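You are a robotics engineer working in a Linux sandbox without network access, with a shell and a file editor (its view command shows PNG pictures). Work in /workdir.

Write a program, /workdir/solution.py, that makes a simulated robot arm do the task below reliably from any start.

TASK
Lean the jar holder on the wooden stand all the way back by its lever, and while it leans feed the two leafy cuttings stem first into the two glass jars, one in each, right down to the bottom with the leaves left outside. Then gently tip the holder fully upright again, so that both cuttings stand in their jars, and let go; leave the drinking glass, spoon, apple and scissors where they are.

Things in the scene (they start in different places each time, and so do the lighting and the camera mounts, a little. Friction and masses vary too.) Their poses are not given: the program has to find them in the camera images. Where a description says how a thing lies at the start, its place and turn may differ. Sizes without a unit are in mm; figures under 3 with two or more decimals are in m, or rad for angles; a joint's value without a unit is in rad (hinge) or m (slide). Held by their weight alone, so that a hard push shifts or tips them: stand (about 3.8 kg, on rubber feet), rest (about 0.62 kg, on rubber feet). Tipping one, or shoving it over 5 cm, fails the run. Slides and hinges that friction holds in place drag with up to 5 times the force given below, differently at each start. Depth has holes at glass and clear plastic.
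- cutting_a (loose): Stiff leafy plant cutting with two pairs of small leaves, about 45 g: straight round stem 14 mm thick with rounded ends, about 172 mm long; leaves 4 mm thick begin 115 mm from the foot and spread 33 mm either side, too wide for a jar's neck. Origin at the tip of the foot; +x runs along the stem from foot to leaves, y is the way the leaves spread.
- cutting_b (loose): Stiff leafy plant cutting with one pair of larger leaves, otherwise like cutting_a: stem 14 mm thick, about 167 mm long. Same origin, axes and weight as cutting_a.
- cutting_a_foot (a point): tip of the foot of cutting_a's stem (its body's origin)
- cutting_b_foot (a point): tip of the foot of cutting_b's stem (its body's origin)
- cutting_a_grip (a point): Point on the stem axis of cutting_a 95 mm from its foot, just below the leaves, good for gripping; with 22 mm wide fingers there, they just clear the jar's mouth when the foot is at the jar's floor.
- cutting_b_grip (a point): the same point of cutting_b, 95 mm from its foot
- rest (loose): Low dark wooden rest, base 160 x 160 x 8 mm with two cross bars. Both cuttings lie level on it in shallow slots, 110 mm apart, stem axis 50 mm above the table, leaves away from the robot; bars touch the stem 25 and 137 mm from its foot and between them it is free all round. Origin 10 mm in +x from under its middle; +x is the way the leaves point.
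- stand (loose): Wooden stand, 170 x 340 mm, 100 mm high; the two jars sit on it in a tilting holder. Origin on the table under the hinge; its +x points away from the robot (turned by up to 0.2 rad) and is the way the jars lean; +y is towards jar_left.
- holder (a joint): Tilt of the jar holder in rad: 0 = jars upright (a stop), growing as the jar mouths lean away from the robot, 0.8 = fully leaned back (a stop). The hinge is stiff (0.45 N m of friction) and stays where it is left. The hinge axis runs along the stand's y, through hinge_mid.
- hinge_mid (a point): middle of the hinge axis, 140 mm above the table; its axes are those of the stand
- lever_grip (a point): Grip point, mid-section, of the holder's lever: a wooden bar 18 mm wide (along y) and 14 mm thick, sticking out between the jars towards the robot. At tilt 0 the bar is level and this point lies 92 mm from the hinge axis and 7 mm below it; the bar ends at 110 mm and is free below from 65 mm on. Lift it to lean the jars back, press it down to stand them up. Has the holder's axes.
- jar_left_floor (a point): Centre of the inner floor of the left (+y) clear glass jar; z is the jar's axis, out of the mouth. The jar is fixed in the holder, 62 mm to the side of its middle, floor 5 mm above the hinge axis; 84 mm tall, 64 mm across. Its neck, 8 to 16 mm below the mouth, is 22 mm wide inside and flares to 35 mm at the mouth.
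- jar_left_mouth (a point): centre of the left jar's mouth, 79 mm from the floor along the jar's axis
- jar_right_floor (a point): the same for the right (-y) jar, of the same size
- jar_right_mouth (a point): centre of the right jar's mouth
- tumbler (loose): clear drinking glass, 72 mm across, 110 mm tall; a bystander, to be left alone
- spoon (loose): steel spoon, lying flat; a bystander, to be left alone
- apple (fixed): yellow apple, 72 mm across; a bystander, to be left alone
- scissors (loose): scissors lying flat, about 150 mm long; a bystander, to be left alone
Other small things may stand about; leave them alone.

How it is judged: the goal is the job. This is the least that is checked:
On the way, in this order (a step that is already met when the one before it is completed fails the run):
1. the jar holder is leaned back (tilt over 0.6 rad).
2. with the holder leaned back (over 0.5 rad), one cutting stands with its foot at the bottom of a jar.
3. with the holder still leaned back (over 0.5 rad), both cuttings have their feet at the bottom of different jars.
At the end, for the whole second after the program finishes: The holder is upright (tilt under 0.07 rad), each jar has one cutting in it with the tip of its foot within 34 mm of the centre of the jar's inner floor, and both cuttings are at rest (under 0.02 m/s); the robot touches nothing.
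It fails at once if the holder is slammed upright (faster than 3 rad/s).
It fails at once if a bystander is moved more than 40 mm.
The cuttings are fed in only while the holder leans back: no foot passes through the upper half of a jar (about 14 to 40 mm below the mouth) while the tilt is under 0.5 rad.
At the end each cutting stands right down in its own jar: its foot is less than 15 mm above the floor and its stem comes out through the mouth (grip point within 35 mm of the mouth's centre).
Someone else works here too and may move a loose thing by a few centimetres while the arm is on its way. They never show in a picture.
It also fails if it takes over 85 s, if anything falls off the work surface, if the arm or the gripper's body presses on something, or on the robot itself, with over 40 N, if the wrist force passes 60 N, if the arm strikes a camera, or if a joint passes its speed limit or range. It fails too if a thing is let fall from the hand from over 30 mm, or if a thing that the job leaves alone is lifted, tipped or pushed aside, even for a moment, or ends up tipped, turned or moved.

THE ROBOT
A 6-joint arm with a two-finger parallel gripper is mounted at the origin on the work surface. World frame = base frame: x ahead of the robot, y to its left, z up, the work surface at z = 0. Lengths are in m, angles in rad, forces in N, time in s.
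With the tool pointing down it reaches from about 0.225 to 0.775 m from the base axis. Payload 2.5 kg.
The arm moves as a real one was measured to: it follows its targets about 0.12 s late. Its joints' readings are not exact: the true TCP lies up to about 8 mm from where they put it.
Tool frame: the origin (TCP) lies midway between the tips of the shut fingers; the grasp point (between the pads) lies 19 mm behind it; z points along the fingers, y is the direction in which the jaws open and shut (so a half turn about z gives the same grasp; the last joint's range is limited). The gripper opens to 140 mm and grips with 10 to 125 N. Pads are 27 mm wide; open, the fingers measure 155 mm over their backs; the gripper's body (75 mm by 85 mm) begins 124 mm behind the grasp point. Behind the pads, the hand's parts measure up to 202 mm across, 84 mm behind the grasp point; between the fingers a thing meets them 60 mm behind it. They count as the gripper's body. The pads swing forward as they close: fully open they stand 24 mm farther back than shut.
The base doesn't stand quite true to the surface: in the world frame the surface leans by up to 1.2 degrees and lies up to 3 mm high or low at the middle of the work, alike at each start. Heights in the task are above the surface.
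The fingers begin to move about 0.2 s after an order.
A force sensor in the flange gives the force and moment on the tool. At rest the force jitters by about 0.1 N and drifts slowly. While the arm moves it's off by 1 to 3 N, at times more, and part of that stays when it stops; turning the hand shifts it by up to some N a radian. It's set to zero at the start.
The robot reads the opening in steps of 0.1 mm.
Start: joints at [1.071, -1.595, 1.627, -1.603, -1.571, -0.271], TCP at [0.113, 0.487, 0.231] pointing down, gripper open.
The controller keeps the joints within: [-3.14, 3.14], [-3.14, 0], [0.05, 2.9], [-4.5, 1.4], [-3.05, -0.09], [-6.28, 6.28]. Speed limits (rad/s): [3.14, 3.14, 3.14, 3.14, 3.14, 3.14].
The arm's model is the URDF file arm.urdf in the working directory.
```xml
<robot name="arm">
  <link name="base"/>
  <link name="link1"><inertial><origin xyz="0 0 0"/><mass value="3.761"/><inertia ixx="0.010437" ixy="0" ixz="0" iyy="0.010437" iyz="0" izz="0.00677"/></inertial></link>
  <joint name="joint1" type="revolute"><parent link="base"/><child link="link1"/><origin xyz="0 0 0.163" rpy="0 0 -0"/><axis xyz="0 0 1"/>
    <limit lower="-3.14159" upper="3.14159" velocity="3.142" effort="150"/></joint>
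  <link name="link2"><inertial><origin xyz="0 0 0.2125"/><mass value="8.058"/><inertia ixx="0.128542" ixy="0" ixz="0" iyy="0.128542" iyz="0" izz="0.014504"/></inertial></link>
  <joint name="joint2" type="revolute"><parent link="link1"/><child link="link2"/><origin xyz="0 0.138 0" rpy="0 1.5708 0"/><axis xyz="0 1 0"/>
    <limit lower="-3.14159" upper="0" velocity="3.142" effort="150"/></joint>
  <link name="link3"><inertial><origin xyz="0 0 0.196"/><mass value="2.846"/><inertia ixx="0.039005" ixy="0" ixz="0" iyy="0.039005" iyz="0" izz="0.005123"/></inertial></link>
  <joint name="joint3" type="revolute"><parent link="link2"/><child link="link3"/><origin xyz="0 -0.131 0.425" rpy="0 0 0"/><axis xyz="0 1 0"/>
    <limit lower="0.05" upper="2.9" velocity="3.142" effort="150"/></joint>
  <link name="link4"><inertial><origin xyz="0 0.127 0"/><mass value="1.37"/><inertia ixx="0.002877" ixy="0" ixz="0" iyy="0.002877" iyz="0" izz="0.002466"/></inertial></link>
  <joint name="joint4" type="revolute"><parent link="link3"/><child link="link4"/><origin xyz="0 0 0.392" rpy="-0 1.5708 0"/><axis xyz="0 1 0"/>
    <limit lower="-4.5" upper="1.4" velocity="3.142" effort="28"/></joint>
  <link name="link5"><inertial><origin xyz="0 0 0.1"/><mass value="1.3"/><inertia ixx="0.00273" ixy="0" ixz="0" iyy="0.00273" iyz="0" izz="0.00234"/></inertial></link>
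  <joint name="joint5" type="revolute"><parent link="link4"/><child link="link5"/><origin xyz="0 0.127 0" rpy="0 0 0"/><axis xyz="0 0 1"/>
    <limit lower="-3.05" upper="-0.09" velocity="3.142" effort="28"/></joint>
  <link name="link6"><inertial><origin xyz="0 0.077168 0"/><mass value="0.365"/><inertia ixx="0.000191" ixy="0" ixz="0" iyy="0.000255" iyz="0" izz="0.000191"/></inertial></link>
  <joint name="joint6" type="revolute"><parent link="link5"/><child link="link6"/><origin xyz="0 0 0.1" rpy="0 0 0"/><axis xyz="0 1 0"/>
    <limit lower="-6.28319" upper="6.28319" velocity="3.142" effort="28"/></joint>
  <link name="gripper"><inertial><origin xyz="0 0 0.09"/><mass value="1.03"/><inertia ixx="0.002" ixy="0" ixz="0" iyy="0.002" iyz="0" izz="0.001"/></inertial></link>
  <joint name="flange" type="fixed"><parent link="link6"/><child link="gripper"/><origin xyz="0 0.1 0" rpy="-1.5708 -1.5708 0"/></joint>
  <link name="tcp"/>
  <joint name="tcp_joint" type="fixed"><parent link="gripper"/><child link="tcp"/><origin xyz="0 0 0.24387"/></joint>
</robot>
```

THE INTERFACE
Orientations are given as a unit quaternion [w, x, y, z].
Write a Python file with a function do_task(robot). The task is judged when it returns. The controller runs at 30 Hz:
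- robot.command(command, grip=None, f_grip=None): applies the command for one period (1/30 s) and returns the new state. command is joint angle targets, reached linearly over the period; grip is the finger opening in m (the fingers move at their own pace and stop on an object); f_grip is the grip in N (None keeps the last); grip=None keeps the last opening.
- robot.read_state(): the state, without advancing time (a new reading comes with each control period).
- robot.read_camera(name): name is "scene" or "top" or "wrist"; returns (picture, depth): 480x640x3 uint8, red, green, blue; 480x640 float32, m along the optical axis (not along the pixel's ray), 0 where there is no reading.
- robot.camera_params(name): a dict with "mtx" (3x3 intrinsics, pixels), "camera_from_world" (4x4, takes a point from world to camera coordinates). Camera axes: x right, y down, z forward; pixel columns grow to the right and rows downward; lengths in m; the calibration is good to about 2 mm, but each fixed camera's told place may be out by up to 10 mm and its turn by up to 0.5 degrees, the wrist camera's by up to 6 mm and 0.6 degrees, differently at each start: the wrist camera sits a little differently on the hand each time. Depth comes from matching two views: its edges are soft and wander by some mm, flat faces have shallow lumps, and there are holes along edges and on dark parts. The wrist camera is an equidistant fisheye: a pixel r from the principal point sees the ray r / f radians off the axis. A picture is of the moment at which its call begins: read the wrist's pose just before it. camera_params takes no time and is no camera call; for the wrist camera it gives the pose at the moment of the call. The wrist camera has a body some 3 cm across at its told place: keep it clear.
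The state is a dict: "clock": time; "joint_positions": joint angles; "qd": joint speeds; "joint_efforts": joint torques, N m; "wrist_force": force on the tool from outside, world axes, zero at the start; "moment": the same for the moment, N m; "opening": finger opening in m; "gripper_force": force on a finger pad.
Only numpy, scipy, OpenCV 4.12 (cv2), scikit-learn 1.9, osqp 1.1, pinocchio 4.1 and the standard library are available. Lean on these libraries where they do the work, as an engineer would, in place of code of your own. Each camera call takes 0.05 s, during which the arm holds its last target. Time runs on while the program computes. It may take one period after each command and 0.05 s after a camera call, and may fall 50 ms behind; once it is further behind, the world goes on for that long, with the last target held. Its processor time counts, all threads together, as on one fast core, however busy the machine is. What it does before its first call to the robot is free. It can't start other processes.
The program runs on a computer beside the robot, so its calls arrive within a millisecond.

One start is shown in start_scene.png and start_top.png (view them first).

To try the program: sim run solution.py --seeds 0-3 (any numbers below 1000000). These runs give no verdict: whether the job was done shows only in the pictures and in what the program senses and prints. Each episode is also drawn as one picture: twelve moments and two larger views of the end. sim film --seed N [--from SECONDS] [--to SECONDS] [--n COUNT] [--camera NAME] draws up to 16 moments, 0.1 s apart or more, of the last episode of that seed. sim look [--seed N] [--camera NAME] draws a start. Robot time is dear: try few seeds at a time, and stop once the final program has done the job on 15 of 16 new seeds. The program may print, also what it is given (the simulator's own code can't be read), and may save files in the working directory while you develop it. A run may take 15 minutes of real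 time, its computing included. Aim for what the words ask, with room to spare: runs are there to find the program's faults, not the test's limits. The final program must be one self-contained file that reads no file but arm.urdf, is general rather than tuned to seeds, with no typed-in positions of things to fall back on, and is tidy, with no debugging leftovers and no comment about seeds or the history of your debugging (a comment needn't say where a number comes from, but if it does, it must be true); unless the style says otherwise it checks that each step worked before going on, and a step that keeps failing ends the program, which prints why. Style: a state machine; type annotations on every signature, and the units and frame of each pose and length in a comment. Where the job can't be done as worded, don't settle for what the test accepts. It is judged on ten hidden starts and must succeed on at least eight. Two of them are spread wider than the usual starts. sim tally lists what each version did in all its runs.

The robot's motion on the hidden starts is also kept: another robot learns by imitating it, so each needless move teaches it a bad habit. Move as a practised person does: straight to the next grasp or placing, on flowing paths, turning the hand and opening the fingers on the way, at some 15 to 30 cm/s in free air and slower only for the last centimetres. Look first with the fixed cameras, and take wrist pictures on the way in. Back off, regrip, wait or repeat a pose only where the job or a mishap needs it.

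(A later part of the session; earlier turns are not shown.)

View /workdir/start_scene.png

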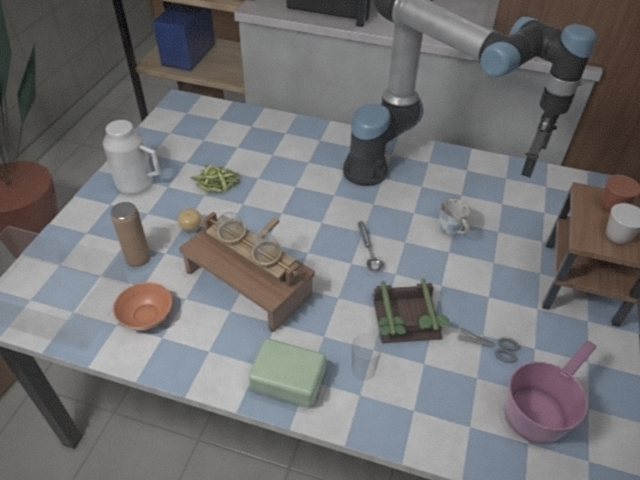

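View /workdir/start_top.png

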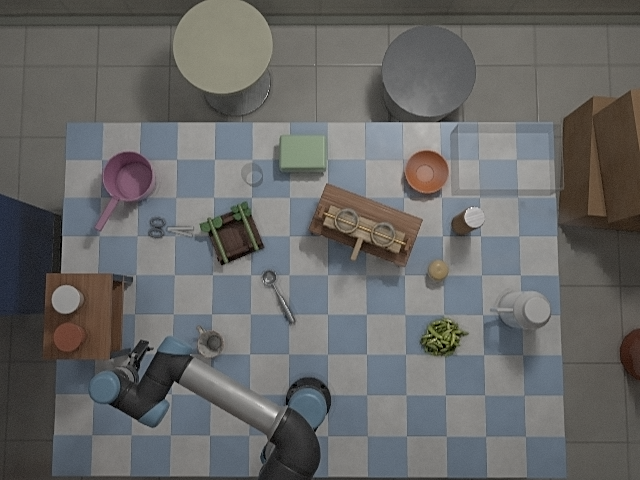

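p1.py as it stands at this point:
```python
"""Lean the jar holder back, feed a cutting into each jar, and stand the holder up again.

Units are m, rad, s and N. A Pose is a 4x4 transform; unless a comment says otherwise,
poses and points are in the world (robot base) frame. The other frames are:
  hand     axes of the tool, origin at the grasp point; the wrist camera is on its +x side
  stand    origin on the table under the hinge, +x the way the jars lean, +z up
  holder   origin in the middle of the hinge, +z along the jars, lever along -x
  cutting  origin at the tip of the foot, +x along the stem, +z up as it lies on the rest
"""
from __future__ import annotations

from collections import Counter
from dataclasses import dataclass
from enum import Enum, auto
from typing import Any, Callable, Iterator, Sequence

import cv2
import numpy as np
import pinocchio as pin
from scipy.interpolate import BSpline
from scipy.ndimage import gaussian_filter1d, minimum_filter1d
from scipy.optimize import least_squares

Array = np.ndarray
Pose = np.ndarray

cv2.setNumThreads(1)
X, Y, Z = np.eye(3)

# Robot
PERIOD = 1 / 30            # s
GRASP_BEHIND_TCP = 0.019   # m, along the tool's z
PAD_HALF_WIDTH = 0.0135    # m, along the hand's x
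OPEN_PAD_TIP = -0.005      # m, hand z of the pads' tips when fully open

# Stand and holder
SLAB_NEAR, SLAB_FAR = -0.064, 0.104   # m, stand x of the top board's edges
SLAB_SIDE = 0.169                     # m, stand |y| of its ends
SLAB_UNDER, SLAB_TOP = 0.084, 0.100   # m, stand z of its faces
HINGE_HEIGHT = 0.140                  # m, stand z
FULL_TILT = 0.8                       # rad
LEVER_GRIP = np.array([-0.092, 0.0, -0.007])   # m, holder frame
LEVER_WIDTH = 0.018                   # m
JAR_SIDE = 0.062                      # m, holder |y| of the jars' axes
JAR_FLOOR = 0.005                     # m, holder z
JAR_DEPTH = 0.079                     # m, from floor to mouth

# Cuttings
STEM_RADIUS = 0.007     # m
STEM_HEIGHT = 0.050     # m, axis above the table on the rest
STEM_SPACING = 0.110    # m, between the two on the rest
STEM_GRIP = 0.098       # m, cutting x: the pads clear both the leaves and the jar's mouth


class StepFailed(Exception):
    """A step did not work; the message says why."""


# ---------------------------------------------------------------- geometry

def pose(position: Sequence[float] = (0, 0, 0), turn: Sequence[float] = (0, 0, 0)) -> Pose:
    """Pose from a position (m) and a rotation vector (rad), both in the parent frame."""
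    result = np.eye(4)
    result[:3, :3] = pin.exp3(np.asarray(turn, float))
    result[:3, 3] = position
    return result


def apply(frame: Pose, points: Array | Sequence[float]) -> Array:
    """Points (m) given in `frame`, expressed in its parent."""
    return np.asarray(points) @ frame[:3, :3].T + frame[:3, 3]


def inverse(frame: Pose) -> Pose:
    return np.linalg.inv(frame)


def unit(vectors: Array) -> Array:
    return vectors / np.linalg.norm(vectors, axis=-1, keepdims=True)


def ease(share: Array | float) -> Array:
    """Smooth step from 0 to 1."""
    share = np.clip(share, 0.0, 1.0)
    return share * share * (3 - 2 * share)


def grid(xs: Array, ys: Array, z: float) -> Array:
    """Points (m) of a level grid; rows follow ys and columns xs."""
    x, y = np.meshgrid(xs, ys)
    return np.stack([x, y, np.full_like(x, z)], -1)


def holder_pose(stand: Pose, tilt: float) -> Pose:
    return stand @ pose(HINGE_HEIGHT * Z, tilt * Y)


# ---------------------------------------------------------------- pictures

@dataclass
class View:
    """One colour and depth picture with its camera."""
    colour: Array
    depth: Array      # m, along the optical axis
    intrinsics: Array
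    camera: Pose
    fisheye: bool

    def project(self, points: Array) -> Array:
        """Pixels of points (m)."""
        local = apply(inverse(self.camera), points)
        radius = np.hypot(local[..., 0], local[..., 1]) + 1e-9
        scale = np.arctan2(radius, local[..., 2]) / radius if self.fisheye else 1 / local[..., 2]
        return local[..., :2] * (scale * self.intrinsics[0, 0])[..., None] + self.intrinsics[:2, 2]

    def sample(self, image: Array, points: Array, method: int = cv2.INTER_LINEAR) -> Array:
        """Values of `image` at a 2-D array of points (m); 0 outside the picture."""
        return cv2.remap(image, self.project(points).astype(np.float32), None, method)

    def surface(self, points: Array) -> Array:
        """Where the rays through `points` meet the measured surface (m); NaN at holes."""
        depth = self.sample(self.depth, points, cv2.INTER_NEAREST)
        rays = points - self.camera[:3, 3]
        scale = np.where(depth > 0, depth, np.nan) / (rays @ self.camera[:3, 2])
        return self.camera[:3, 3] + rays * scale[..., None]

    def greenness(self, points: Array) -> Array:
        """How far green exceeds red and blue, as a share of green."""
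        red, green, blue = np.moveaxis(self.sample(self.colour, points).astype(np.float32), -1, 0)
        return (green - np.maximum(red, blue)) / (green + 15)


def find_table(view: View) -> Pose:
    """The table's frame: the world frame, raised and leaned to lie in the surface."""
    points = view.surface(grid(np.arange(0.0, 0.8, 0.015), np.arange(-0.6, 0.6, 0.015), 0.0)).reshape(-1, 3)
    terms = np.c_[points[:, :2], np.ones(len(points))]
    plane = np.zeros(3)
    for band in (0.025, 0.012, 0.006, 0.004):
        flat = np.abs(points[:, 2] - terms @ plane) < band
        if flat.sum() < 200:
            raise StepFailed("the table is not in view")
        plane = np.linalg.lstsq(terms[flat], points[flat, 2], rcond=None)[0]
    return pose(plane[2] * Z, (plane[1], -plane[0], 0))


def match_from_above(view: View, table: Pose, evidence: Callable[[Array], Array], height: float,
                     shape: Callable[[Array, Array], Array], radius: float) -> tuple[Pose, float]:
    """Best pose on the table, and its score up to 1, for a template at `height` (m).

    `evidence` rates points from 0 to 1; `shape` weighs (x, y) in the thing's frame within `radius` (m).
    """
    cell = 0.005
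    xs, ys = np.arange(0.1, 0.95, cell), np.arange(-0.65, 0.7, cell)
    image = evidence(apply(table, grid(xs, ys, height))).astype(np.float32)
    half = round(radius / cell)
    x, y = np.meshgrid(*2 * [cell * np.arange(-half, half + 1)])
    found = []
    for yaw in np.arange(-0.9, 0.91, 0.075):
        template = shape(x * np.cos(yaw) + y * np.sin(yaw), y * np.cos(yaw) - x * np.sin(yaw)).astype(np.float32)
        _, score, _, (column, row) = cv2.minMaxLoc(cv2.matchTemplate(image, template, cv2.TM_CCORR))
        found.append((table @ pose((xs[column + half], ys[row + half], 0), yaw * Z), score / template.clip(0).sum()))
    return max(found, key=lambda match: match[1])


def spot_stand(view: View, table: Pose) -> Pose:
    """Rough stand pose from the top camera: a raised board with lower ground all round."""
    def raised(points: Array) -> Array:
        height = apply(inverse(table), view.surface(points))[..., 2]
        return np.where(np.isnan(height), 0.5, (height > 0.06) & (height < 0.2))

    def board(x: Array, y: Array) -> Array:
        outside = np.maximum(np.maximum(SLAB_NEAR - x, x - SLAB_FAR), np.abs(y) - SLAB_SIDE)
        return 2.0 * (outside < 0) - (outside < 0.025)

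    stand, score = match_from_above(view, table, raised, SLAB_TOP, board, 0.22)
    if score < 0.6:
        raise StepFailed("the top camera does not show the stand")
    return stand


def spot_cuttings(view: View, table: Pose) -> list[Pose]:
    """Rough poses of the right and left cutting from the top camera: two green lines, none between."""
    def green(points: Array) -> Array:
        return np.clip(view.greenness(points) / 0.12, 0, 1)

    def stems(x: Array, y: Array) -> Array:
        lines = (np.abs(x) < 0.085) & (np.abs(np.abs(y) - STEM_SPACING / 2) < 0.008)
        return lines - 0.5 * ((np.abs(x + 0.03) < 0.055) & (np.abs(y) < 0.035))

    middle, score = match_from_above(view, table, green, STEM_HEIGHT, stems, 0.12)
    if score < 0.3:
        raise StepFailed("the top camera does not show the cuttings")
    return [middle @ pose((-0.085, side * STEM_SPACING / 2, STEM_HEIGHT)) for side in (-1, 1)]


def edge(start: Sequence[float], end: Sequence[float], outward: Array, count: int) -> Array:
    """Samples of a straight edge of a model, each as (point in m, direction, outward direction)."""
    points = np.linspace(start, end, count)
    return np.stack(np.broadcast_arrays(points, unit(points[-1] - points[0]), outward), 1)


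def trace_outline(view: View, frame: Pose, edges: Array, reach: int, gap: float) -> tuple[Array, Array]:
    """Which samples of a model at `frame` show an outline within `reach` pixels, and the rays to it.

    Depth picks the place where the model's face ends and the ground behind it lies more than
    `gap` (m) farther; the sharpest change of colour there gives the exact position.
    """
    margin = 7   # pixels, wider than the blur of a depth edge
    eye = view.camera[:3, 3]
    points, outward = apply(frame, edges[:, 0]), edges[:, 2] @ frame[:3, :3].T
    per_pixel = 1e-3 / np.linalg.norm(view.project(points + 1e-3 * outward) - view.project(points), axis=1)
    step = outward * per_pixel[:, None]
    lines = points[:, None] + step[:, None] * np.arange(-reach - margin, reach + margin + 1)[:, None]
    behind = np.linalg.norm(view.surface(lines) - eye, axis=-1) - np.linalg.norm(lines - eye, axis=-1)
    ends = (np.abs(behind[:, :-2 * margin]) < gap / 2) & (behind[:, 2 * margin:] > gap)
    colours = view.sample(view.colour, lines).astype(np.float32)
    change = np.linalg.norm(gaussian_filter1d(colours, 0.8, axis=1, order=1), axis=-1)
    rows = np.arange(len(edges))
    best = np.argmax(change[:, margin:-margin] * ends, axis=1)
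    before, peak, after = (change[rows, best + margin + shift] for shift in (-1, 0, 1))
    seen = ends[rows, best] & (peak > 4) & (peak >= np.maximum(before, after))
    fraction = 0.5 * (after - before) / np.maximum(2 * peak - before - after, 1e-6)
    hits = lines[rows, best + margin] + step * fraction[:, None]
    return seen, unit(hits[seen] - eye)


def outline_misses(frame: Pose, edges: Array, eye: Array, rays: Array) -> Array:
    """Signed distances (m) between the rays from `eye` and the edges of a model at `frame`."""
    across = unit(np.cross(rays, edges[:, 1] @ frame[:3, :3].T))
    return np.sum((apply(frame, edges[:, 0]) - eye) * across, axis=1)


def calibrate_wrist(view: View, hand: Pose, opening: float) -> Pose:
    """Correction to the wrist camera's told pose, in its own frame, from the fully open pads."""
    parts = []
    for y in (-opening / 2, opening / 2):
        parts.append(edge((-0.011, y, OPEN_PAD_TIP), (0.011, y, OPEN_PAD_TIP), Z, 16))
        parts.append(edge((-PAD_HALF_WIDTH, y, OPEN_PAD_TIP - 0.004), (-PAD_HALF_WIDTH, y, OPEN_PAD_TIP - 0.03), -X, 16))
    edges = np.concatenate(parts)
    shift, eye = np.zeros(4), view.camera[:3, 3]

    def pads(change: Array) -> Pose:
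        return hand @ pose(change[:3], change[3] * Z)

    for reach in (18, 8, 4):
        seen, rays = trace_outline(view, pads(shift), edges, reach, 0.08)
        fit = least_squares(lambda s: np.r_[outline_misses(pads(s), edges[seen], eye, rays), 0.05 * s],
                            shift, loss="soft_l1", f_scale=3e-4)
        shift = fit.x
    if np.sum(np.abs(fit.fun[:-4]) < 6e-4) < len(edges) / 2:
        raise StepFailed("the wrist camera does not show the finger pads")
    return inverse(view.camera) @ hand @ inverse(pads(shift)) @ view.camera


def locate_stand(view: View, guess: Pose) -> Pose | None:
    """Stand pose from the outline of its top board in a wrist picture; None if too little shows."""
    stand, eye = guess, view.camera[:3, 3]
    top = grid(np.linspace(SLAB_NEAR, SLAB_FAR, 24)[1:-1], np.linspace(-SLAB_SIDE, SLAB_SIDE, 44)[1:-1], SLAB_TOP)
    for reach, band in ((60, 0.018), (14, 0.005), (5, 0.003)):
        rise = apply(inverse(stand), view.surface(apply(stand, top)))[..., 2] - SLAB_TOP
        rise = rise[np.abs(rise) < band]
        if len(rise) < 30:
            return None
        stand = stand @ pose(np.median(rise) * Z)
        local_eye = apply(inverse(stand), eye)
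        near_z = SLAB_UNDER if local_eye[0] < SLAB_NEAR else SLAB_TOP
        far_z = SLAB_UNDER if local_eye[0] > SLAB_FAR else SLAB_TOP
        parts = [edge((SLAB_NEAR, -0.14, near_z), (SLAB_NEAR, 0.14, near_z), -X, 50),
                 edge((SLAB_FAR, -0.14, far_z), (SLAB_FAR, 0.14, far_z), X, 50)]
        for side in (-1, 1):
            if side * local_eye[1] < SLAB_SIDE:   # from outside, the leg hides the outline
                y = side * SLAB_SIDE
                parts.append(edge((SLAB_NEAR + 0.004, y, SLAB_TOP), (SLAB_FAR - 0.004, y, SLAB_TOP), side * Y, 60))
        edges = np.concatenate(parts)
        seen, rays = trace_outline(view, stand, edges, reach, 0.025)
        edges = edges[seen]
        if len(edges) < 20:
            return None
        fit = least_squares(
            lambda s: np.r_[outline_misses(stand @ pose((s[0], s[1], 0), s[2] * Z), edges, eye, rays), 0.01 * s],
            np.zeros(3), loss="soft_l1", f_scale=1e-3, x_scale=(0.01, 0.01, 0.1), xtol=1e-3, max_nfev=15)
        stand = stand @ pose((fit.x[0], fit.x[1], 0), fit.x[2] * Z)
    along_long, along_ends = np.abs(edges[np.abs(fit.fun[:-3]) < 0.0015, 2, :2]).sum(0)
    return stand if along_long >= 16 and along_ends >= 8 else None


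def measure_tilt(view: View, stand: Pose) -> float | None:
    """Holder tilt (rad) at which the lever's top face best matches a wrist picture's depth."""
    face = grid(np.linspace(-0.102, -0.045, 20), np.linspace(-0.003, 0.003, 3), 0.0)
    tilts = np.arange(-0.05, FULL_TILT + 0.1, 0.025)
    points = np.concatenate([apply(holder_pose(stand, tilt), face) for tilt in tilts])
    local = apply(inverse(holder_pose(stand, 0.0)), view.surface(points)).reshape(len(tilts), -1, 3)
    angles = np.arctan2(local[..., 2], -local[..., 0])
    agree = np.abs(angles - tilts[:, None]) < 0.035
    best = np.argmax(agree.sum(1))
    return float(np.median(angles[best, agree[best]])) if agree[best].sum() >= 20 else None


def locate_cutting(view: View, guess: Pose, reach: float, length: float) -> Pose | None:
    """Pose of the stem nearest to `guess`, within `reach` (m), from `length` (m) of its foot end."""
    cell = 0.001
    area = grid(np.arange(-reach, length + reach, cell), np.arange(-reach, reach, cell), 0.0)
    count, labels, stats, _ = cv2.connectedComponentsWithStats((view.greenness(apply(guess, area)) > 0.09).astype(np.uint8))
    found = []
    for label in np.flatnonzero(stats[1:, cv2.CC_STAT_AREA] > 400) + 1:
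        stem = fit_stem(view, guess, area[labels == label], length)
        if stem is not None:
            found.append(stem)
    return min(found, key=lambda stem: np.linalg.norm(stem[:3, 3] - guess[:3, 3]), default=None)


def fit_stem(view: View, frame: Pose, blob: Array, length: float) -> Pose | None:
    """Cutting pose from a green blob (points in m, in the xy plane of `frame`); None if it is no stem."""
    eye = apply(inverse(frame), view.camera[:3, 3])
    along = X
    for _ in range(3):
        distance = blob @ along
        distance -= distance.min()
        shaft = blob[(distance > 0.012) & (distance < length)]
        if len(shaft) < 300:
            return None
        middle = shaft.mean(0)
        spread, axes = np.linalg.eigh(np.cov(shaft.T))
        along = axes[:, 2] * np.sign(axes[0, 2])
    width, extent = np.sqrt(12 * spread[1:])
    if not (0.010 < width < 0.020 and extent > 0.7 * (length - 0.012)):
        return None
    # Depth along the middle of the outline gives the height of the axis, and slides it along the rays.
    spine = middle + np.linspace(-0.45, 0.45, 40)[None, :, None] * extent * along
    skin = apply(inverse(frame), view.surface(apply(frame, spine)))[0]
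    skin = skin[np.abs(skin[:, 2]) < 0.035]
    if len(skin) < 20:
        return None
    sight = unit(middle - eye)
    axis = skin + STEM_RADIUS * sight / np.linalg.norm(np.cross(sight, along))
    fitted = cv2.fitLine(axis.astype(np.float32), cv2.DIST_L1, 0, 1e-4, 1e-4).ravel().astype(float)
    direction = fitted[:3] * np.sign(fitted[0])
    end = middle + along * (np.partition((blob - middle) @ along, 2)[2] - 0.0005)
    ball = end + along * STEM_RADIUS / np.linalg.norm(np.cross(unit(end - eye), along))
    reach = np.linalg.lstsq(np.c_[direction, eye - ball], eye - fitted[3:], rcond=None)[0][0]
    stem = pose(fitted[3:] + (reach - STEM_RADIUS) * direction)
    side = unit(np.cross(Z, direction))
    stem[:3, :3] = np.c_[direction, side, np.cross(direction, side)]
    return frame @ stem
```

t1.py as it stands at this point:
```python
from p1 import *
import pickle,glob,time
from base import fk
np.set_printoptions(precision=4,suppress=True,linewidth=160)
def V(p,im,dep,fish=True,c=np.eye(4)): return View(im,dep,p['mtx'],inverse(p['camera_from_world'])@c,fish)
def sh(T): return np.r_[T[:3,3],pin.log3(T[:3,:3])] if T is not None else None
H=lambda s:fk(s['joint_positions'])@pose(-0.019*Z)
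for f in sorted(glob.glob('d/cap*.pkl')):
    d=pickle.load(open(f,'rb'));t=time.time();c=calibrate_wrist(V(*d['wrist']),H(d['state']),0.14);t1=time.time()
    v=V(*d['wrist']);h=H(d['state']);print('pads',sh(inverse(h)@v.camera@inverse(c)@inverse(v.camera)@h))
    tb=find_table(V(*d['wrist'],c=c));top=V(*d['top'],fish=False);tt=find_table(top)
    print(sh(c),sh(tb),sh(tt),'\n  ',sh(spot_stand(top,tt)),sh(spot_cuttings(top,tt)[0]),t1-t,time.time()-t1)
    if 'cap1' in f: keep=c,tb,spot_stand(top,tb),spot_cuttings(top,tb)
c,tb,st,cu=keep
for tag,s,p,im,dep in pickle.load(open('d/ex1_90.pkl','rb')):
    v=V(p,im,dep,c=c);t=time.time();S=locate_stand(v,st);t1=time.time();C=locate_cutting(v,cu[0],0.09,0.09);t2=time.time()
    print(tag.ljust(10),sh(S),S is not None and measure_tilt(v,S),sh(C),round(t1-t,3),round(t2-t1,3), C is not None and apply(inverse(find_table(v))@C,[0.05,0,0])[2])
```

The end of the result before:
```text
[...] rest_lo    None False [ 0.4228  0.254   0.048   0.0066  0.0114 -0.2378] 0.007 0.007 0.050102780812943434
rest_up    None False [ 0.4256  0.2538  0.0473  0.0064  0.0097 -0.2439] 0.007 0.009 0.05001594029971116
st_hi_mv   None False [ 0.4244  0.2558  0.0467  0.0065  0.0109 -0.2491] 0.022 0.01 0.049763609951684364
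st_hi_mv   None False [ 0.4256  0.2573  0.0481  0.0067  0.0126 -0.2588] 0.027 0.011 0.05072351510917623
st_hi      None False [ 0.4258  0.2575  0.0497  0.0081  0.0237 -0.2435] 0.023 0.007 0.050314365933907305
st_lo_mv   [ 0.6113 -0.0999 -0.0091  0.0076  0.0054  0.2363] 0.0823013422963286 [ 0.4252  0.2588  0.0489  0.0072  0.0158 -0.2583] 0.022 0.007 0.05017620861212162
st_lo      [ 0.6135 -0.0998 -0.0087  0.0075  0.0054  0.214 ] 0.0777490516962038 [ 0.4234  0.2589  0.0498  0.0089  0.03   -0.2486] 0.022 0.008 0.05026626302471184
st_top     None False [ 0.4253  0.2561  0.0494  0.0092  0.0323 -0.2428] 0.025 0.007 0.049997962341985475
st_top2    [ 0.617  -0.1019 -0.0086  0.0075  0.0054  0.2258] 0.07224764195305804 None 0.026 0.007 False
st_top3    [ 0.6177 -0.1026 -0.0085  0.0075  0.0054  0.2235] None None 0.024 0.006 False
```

```bash
cd /workdir; python3 - <<'E'
s=open('p1.py').read()
a=s.index("    stand, eye = guess, view.camera[:3, 3]\n    top = grid");b=s.index("        local_eye = apply")
s=s[:a]+'''    stand, eye = guess, view.camera[:3, 3]
    for reach, bands in ((60, (0.02, 0.008)), (14, (0.004,)), (5, ())):
        for band in bands:
            stand = level_stand(view, stand, band)
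'''+s[b:]
s=s.replace('''def locate_stand(''','''def level_stand(view: View, stand: Pose, band: float) -> Pose:
    """`stand` raised and leaned to fit the depth, within `band` (m), of its top board and the table."""
    board = grid(np.linspace(SLAB_NEAR, SLAB_FAR, 24)[1:-1], np.linspace(-SLAB_SIDE, SLAB_SIDE, 44)[1:-1], SLAB_TOP)
    ground = grid(np.linspace(-0.35, 0.35, 36), np.linspace(-0.4, 0.4, 40), 0.0)
    terms, rises = [0.01 * np.eye(3)], [np.zeros(3)]
    for level in (board, ground):
        points = apply(inverse(stand), view.surface(apply(stand, level)))
        rise = points[..., 2] - level[..., 2]
        flat = np.abs(rise) < band
        terms.append(np.c_[points[flat, :2], np.ones(flat.sum())])
        rises.append(rise[flat])
    slope_x, slope_y, lift = np.linalg.lstsq(np.concatenate(terms), np.concatenate(rises), rcond=None)[0]
    return stand @ pose(lift * Z, (slope_y, -slope_x, 0))


def locate_stand(''')
open('p1.py','w').write(s)
E
cat >> t1.py <<'E'
import p1
L=pickle.load(open('d/ex1_90.pkl','rb'));outs=[]
for i in (7,9,10):
    tag,s,p,im,dep=L[i];v=V(p,im,dep,c=c);S=locate_stand(v,st)
    if S is None: S=level_stand(v,level_stand(v,st@pose((0.003,-0.015,0)),0.02),0.005)
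    print(apply(inverse(S),v.camera[:3,3]))
    o=cv2.resize(im[...,::-1],None,fx=4,fy=4,interpolation=cv2.INTER_CUBIC)
    P=np.concatenate([np.linspace((SLAB_NEAR,-.169,z),(SLAB_NEAR,.169,z),40) for z in (0.1,SLAB_UNDER)]+[np.linspace((SLAB_NEAR,y,.1),(SLAB_FAR,y,.1),20) for y in (-.169,.169)]+[np.linspace((-.11,y,.14),(0,y,.14),20) for y in (-.009,.009)])
    for u in v.project(apply(S,P)): cv2.circle(o,tuple(np.int32(u*4+1.5).tolist()),1,(0,255,0),-1)
    outs.append(o[700:1250,400:2100])
cv2.imwrite('m.png',np.vstack(outs))
E
python3 t1.py | tail -16
```

View /workdir/m.png

```text
start      None False [ 0.4272  0.2527  0.0474  0.0059  0.0055 -0.2413] 0.01 0.01 0.050403960576756446
rest_hi    None False [ 0.4246  0.2531  0.0465  0.0041 -0.0099 -0.2349] 0.023 0.01 0.049882187653153005
rest_lo_mv None False [ 0.4237  0.2534  0.0481  0.0072  0.0165 -0.2366] 0.01 0.011 0.050217447360334164
rest_lo    None False [ 0.4228  0.254   0.048   0.0066  0.0114 -0.2378] 0.01 0.009 0.050102780812943434
rest_up    None False [ 0.4256  0.2538  0.0473  0.0064  0.0097 -0.2439] 0.009 0.01 0.05001594029971116
st_hi_mv   None False [ 0.4244  0.2558  0.0467  0.0065  0.0109 -0.2491] 0.029 0.01 0.049763609951684364
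st_hi_mv   None False [ 0.4256  0.2573  0.0481  0.0067  0.0126 -0.2588] 0.033 0.01 0.05072351510917623
st_hi      None False [ 0.4258  0.2575  0.0497  0.0081  0.0237 -0.2435] 0.033 0.01 0.050314365933907305
st_lo_mv   [ 0.6108 -0.1002 -0.0091  0.0197 -0.0006  0.2248] 0.08811617210760003 [ 0.4252  0.2588  0.0489  0.0072  0.0158 -0.2583] 0.033 0.009 0.05017620861212162
st_lo      [ 0.6145 -0.0993 -0.0087  0.0194 -0.0015  0.2218] 0.0847615491128014 [ 0.4234  0.2589  0.0498  0.0089  0.03   -0.2486] 0.032 0.01 0.05026626302471184
st_top     None False [ 0.4253  0.2561  0.0494  0.0092  0.0323 -0.2428] 0.035 0.009 0.049997962341985475
st_top2    [ 0.6174 -0.1015 -0.0089  0.0187  0.0012  0.2259] 0.08230980599033087 None 0.033 0.008 False
st_top3    [ 0.6173 -0.1028 -0.0089  0.0152  0.0015  0.2289] None None 0.037 0.009 False
[-0.312   0.0372  0.4452]
[-0.2733  0.0295  0.3527]
[-0.1365  0.0384  0.5407]
```

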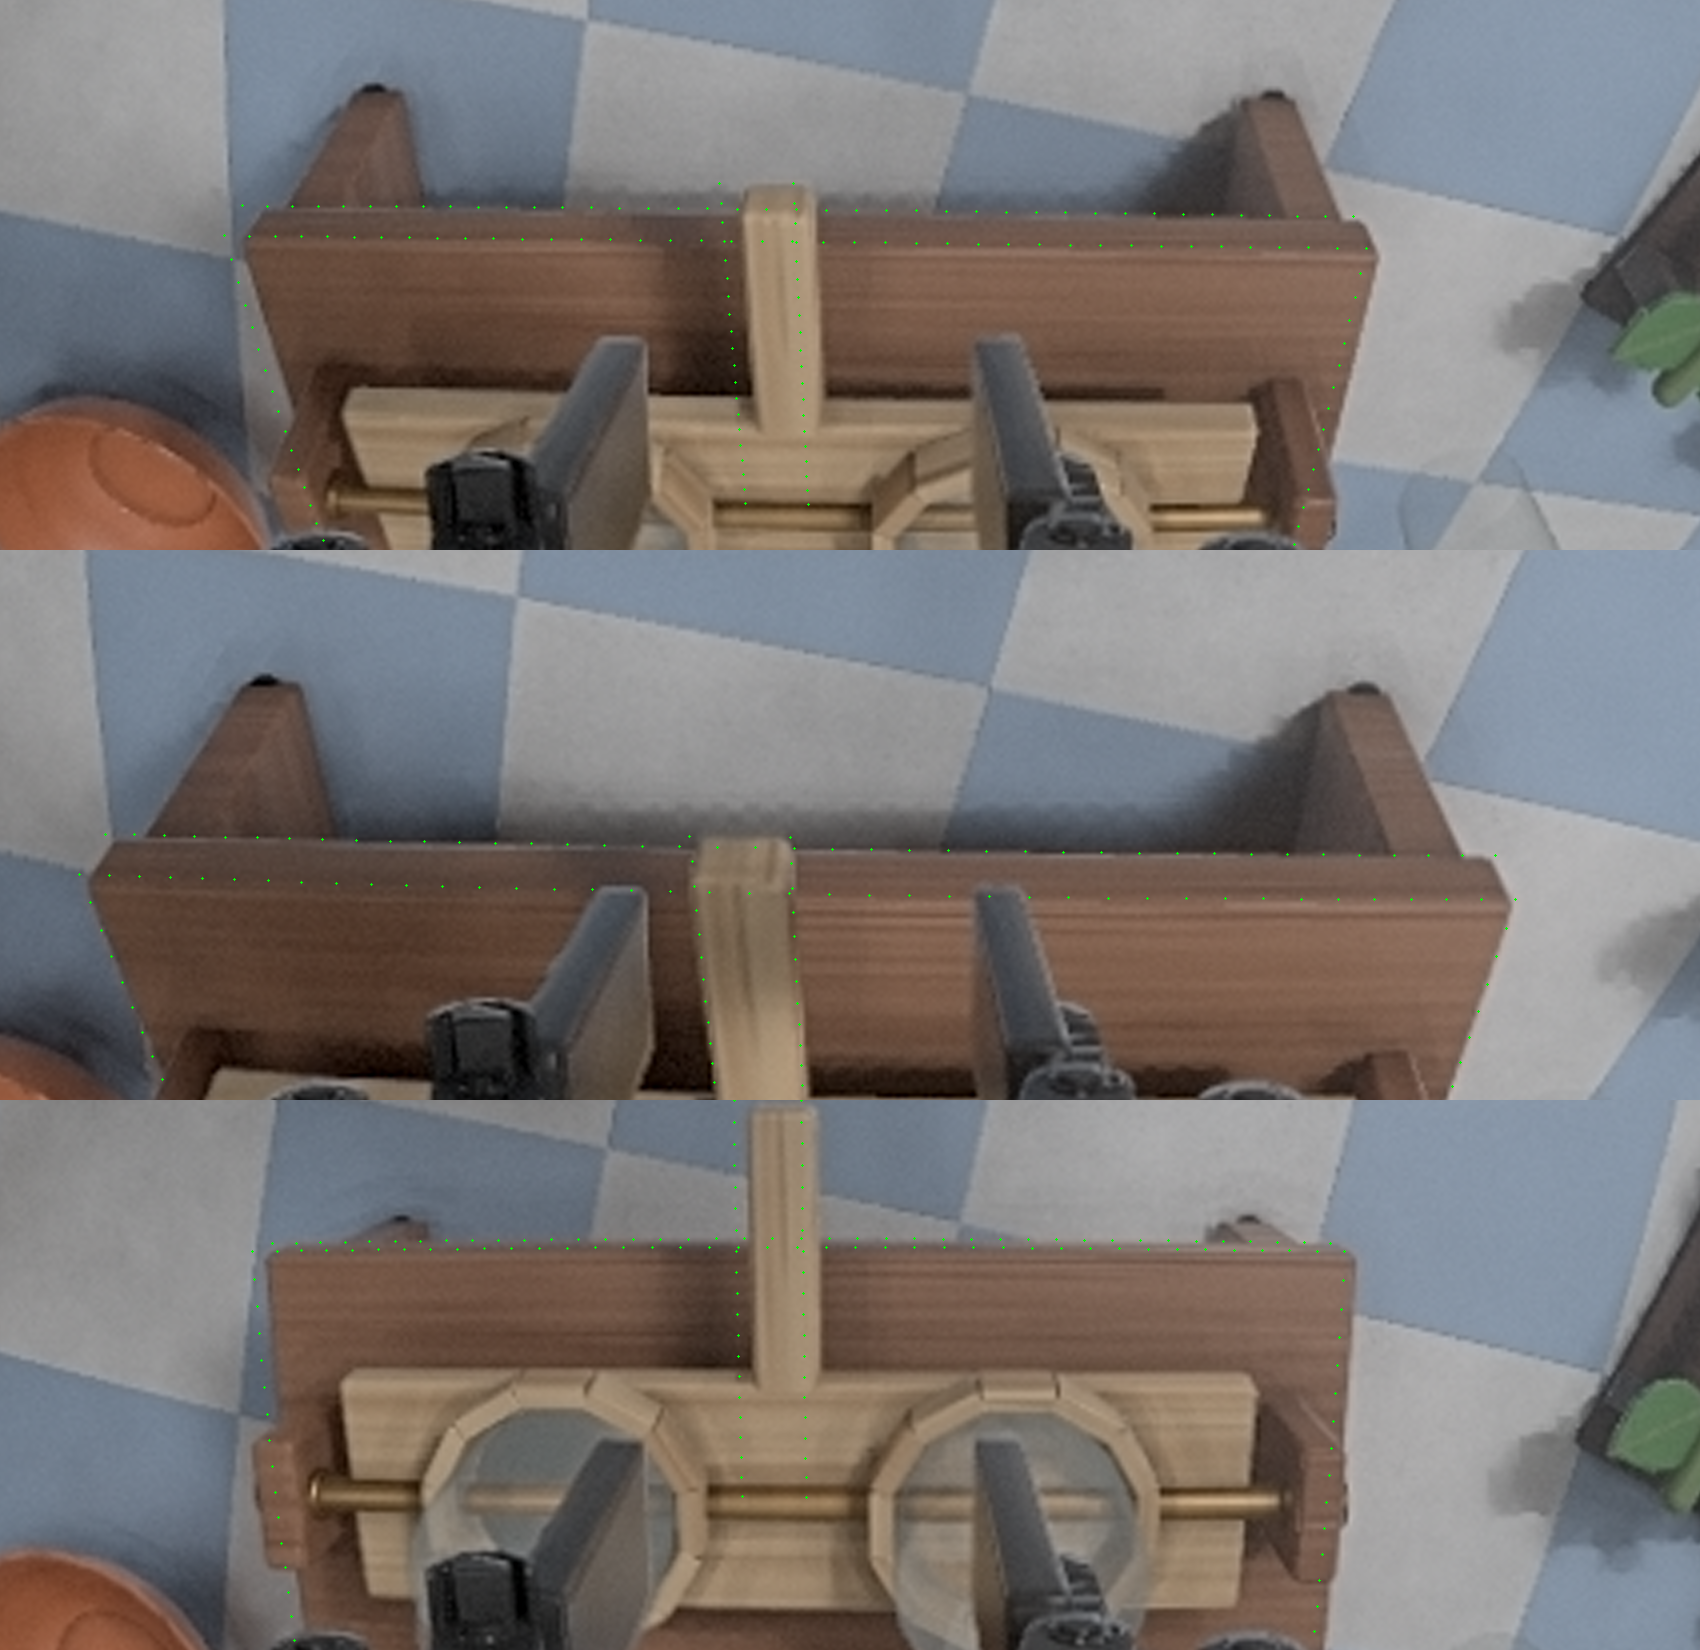

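```bash
cd /workdir; cat > t2.py <<'E'
exec(open('t1.py').read().split("for f in sorted")[0])
import p1
d=pickle.load(open('d/cap1_875.pkl','rb'));c=calibrate_wrist(V(*d['wrist']),H(d['state']),0.14)
st=pose((0.61,-0.085,0),(0.02,0,0.225))
om=p1.outline_misses;last={}
def spy(f,e,eye,r):
    o=om(f,e,eye,r);last.update(e=e,o=o*np.sign(np.sum(np.cross(r,e[:,1]@f[:3,:3].T)*(e[:,2]@f[:3,:3].T),1)));return o
p1.outline_misses=spy
for tag,s,p,im,dep in pickle.load(open('d/ex1_90.pkl','rb'))[5:]:
    v=V(p,im,dep,c=c);S=locate_stand(v,st)
    print(tag,sh(S))
    for o in (-X,X,-Y,Y):
        m=last['e'][:,2]@o>0.5
        if m.any():print('    ',o,m.sum(),(np.median(last['o'][m])*1e3).round(2),(last['o'][m].std()*1e3).round(2))
E
python3 t2.py
```

```text
st_hi_mv None
     [-1. -0. -0.] 4 -0.58 2.41
     [1. 0. 0.] 7 -0.21 0.4
     [-0. -1. -0.] 17 -0.06 0.98
st_hi_mv None
     [-1. -0. -0.] 3 -3.93 1.98
     [1. 0. 0.] 11 -0.37 0.34
     [-0. -1. -0.] 19 -0.15 0.58
     [0. 1. 0.] 21 -0.07 0.22
st_hi None
     [-1. -0. -0.] 32 -1.61 2.0
     [1. 0. 0.] 12 -3.12 0.46
     [-0. -1. -0.] 24 0.29 1.71
     [0. 1. 0.] 22 0.13 0.3
st_lo_mv [ 0.611  -0.1    -0.0091  0.0199 -0.0009  0.2264]
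     [-1. -0. -0.] 31 -0.83 2.13
     [1. 0. 0.] 10 -3.27 0.3
     [-0. -1. -0.] 23 0.32 1.05
     [0. 1. 0.] 23 0.25 0.21
st_lo [ 0.6145 -0.0993 -0.0087  0.0193 -0.0016  0.2219]
     [-1. -0. -0.] 42 -0.04 1.08
     [1. 0. 0.] 4 -0.84 1.68
     [-0. -1. -0.] 21 0.52 0.69
     [0. 1. 0.] 22 0.33 0.09
st_top None
     [1. 0. 0.] 18 0.24 2.52
     [-0. -1. -0.] 24 0.02 1.39
     [0. 1. 0.] 24 -0.1 0.14
st_top2 [ 0.6174 -0.1015 -0.0089  0.0186  0.0012  0.2259]
     [-1. -0. -0.] 45 -0.27 0.13
     [1. 0. 0.] 49 -0.45 1.07
     [-0. -1. -0.] 43 -0.02 0.3
     [0. 1. 0.] 44 -0.08 0.15
st_top3 [ 0.6174 -0.1026 -0.0089  0.0157  0.0017  0.2273]
     [1. 0. 0.] 50 0.67 1.71
     [-0. -1. -0.] 31 -0.03 0.39
     [0. 1. 0.] 31 0.01 0.11
```

```bash
cd /workdir; python3 - <<'E'
s=open('p1.py').read()
s=s.replace("edges: Array, reach: int, gap: float) ->","edges: Array, reach: int, gap: float,\n                  mix: Sequence[float]) ->")
s=s.replace("the sharpest change of colour there gives the exact position.","there the sharpest fall in the `mix` of red, green and blue gives the exact position.")
s=s.replace('''    colours = view.sample(view.colour, lines).astype(np.float32)
    change = np.linalg.norm(gaussian_filter1d(colours, 0.8, axis=1, order=1), axis=-1)
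''','''    change = -gaussian_filter1d(view.sample(view.colour, lines) @ np.asarray(mix, float), 1.0, axis=1, order=1)
''')
s=s.replace("edges, reach, 0.08)","edges, reach, 0.08, (-0.3, -0.4, -0.3))").replace("edges, reach, 0.025)","edges, reach, 0.025, (1, -1, 0))").replace("(peak > 4)","(peak > 3)")
open('p1.py','w').write(s)
E
python3 t2.py; python3 t1.py | grep pads
```

```text
st_hi_mv None
     [-1. -0. -0.] 1 -0.1 0.0
     [1. 0. 0.] 8 0.05 0.28
     [-0. -1. -0.] 16 0.0 0.34
st_hi_mv None
     [1. 0. 0.] 10 -0.03 0.26
     [-0. -1. -0.] 19 -0.04 0.71
     [0. 1. 0.] 22 0.06 0.2
st_hi None
     [1. 0. 0.] 12 0.05 0.2
     [-0. -1. -0.] 19 0.3 0.3
     [0. 1. 0.] 21 0.25 0.26
st_lo_mv None
     [-1. -0. -0.] 2 -0.72 0.2
     [1. 0. 0.] 11 -0.18 0.24
     [-0. -1. -0.] 18 0.27 0.41
     [0. 1. 0.] 21 0.29 0.26
st_lo [ 0.6155 -0.0993 -0.0086  0.0213 -0.0014  0.2182]
     [-1. -0. -0.] 20 -0.04 0.27
     [1. 0. 0.] 3 -0.54 0.2
     [-0. -1. -0.] 21 0.6 0.38
     [0. 1. 0.] 22 0.3 0.19
st_top [ 0.6165 -0.1    -0.0093  0.0196  0.0012  0.2151]
     [-1. -0. -0.] 2 -5.99 0.28
     [1. 0. 0.] 19 -0.14 0.22
     [-0. -1. -0.] 24 0.19 0.33
     [0. 1. 0.] 24 0.22 0.33
st_top2 [ 0.6172 -0.1006 -0.009   0.0186  0.0009  0.2194]
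     [-1. -0. -0.] 46 -0.2 0.25
     [1. 0. 0.] 49 -0.13 0.27
     [-0. -1. -0.] 41 0.17 0.25
     [0. 1. 0.] 44 0.2 0.18
st_top3 [ 0.6179 -0.101  -0.0089  0.017   0.0017  0.2213]
     [1. 0. 0.] 49 -0.03 0.22
     [-0. -1. -0.] 31 0.08 0.41
     [0. 1. 0.] 31 0.06 0.15
pads [-0.0038  0.0017  0.0002 -0.     -0.      0.0063]
pads [-0.002  -0.0035 -0.002  -0.     -0.     -0.0013]
pads [-0.0028  0.0018 -0.0025  0.     -0.     -0.0068]
pads [ 0.0007  0.0004 -0.0037  0.     -0.     -0.0027]
```

```bash
cd /workdir; python3 - <<'E'
s=open('p1.py').read()
s=s.replace("(np.abs(behind[:, :-2 * margin]) < gap / 2)","(np.abs(behind[:, :-2 * margin]) < gap)")
open('p1.py','w').write(s)
E
python3 t2.py; python3 t1.py | grep pads
```

```text
st_hi_mv [ 0.6183 -0.0996 -0.0093  0.0146  0.0023  0.2318]
     [-1. -0. -0.] 37 0.13 2.02
     [1. 0. 0.] 8 0.24 0.27
     [-0. -1. -0.] 15 -0.09 0.3
st_hi_mv [ 0.6164 -0.0991 -0.0096  0.0161  0.0014  0.2304]
     [-1. -0. -0.] 34 -0.07 0.3
     [1. 0. 0.] 10 -0.21 0.11
     [-0. -1. -0.] 17 -0.06 0.29
     [0. 1. 0.] 22 0.0 0.25
st_hi [ 0.6159 -0.0988 -0.0089  0.0174 -0.002   0.232 ]
     [-1. -0. -0.] 33 -0.09 0.26
     [1. 0. 0.] 12 -0.29 0.27
     [-0. -1. -0.] 22 0.37 0.39
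     [0. 1. 0.] 22 0.31 0.27
st_lo_mv [ 0.6155 -0.099  -0.0092  0.0176 -0.0013  0.2295]
     [-1. -0. -0.] 32 -0.11 0.3
     [1. 0. 0.] 11 -0.25 0.26
     [-0. -1. -0.] 20 0.22 0.51
     [0. 1. 0.] 23 0.09 0.32
st_lo [ 0.6148 -0.0989 -0.0089  0.0171 -0.0017  0.2286]
     [-1. -0. -0.] 26 -0.09 0.33
     [1. 0. 0.] 4 -0.54 0.31
     [-0. -1. -0.] 22 0.47 0.45
     [0. 1. 0.] 23 0.32 0.22
st_top [ 0.6162 -0.0993 -0.0093  0.0195  0.0009  0.2277]
     [-1. -0. -0.] 41 0.24 1.14
     [1. 0. 0.] 20 0.53 0.19
     [-0. -1. -0.] 24 0.19 0.26
     [0. 1. 0.] 24 0.17 0.27
st_top2 [ 0.6166 -0.1018 -0.009   0.0186  0.001   0.231 ]
     [-1. -0. -0.] 46 -0.13 0.28
     [1. 0. 0.] 49 -0.19 0.27
     [-0. -1. -0.] 41 0.28 0.25
     [0. 1. 0.] 44 0.22 0.23
st_top3 [ 0.6185 -0.104  -0.0089  0.0137  0.0015  0.2315]
     [1. 0. 0.] 49 0.01 0.22
     [-0. -1. -0.] 31 0.09 0.45
     [0. 1. 0.] 30 0.01 0.21
pads [-0.0038  0.0017  0.0001 -0.     -0.      0.0064]
pads [-0.003  -0.0035 -0.002  -0.      0.      0.0099]
pads [-0.0028  0.0018 -0.0025 -0.     -0.     -0.0068]
pads [ 0.0007  0.0004 -0.0037  0.     -0.     -0.0027]
```

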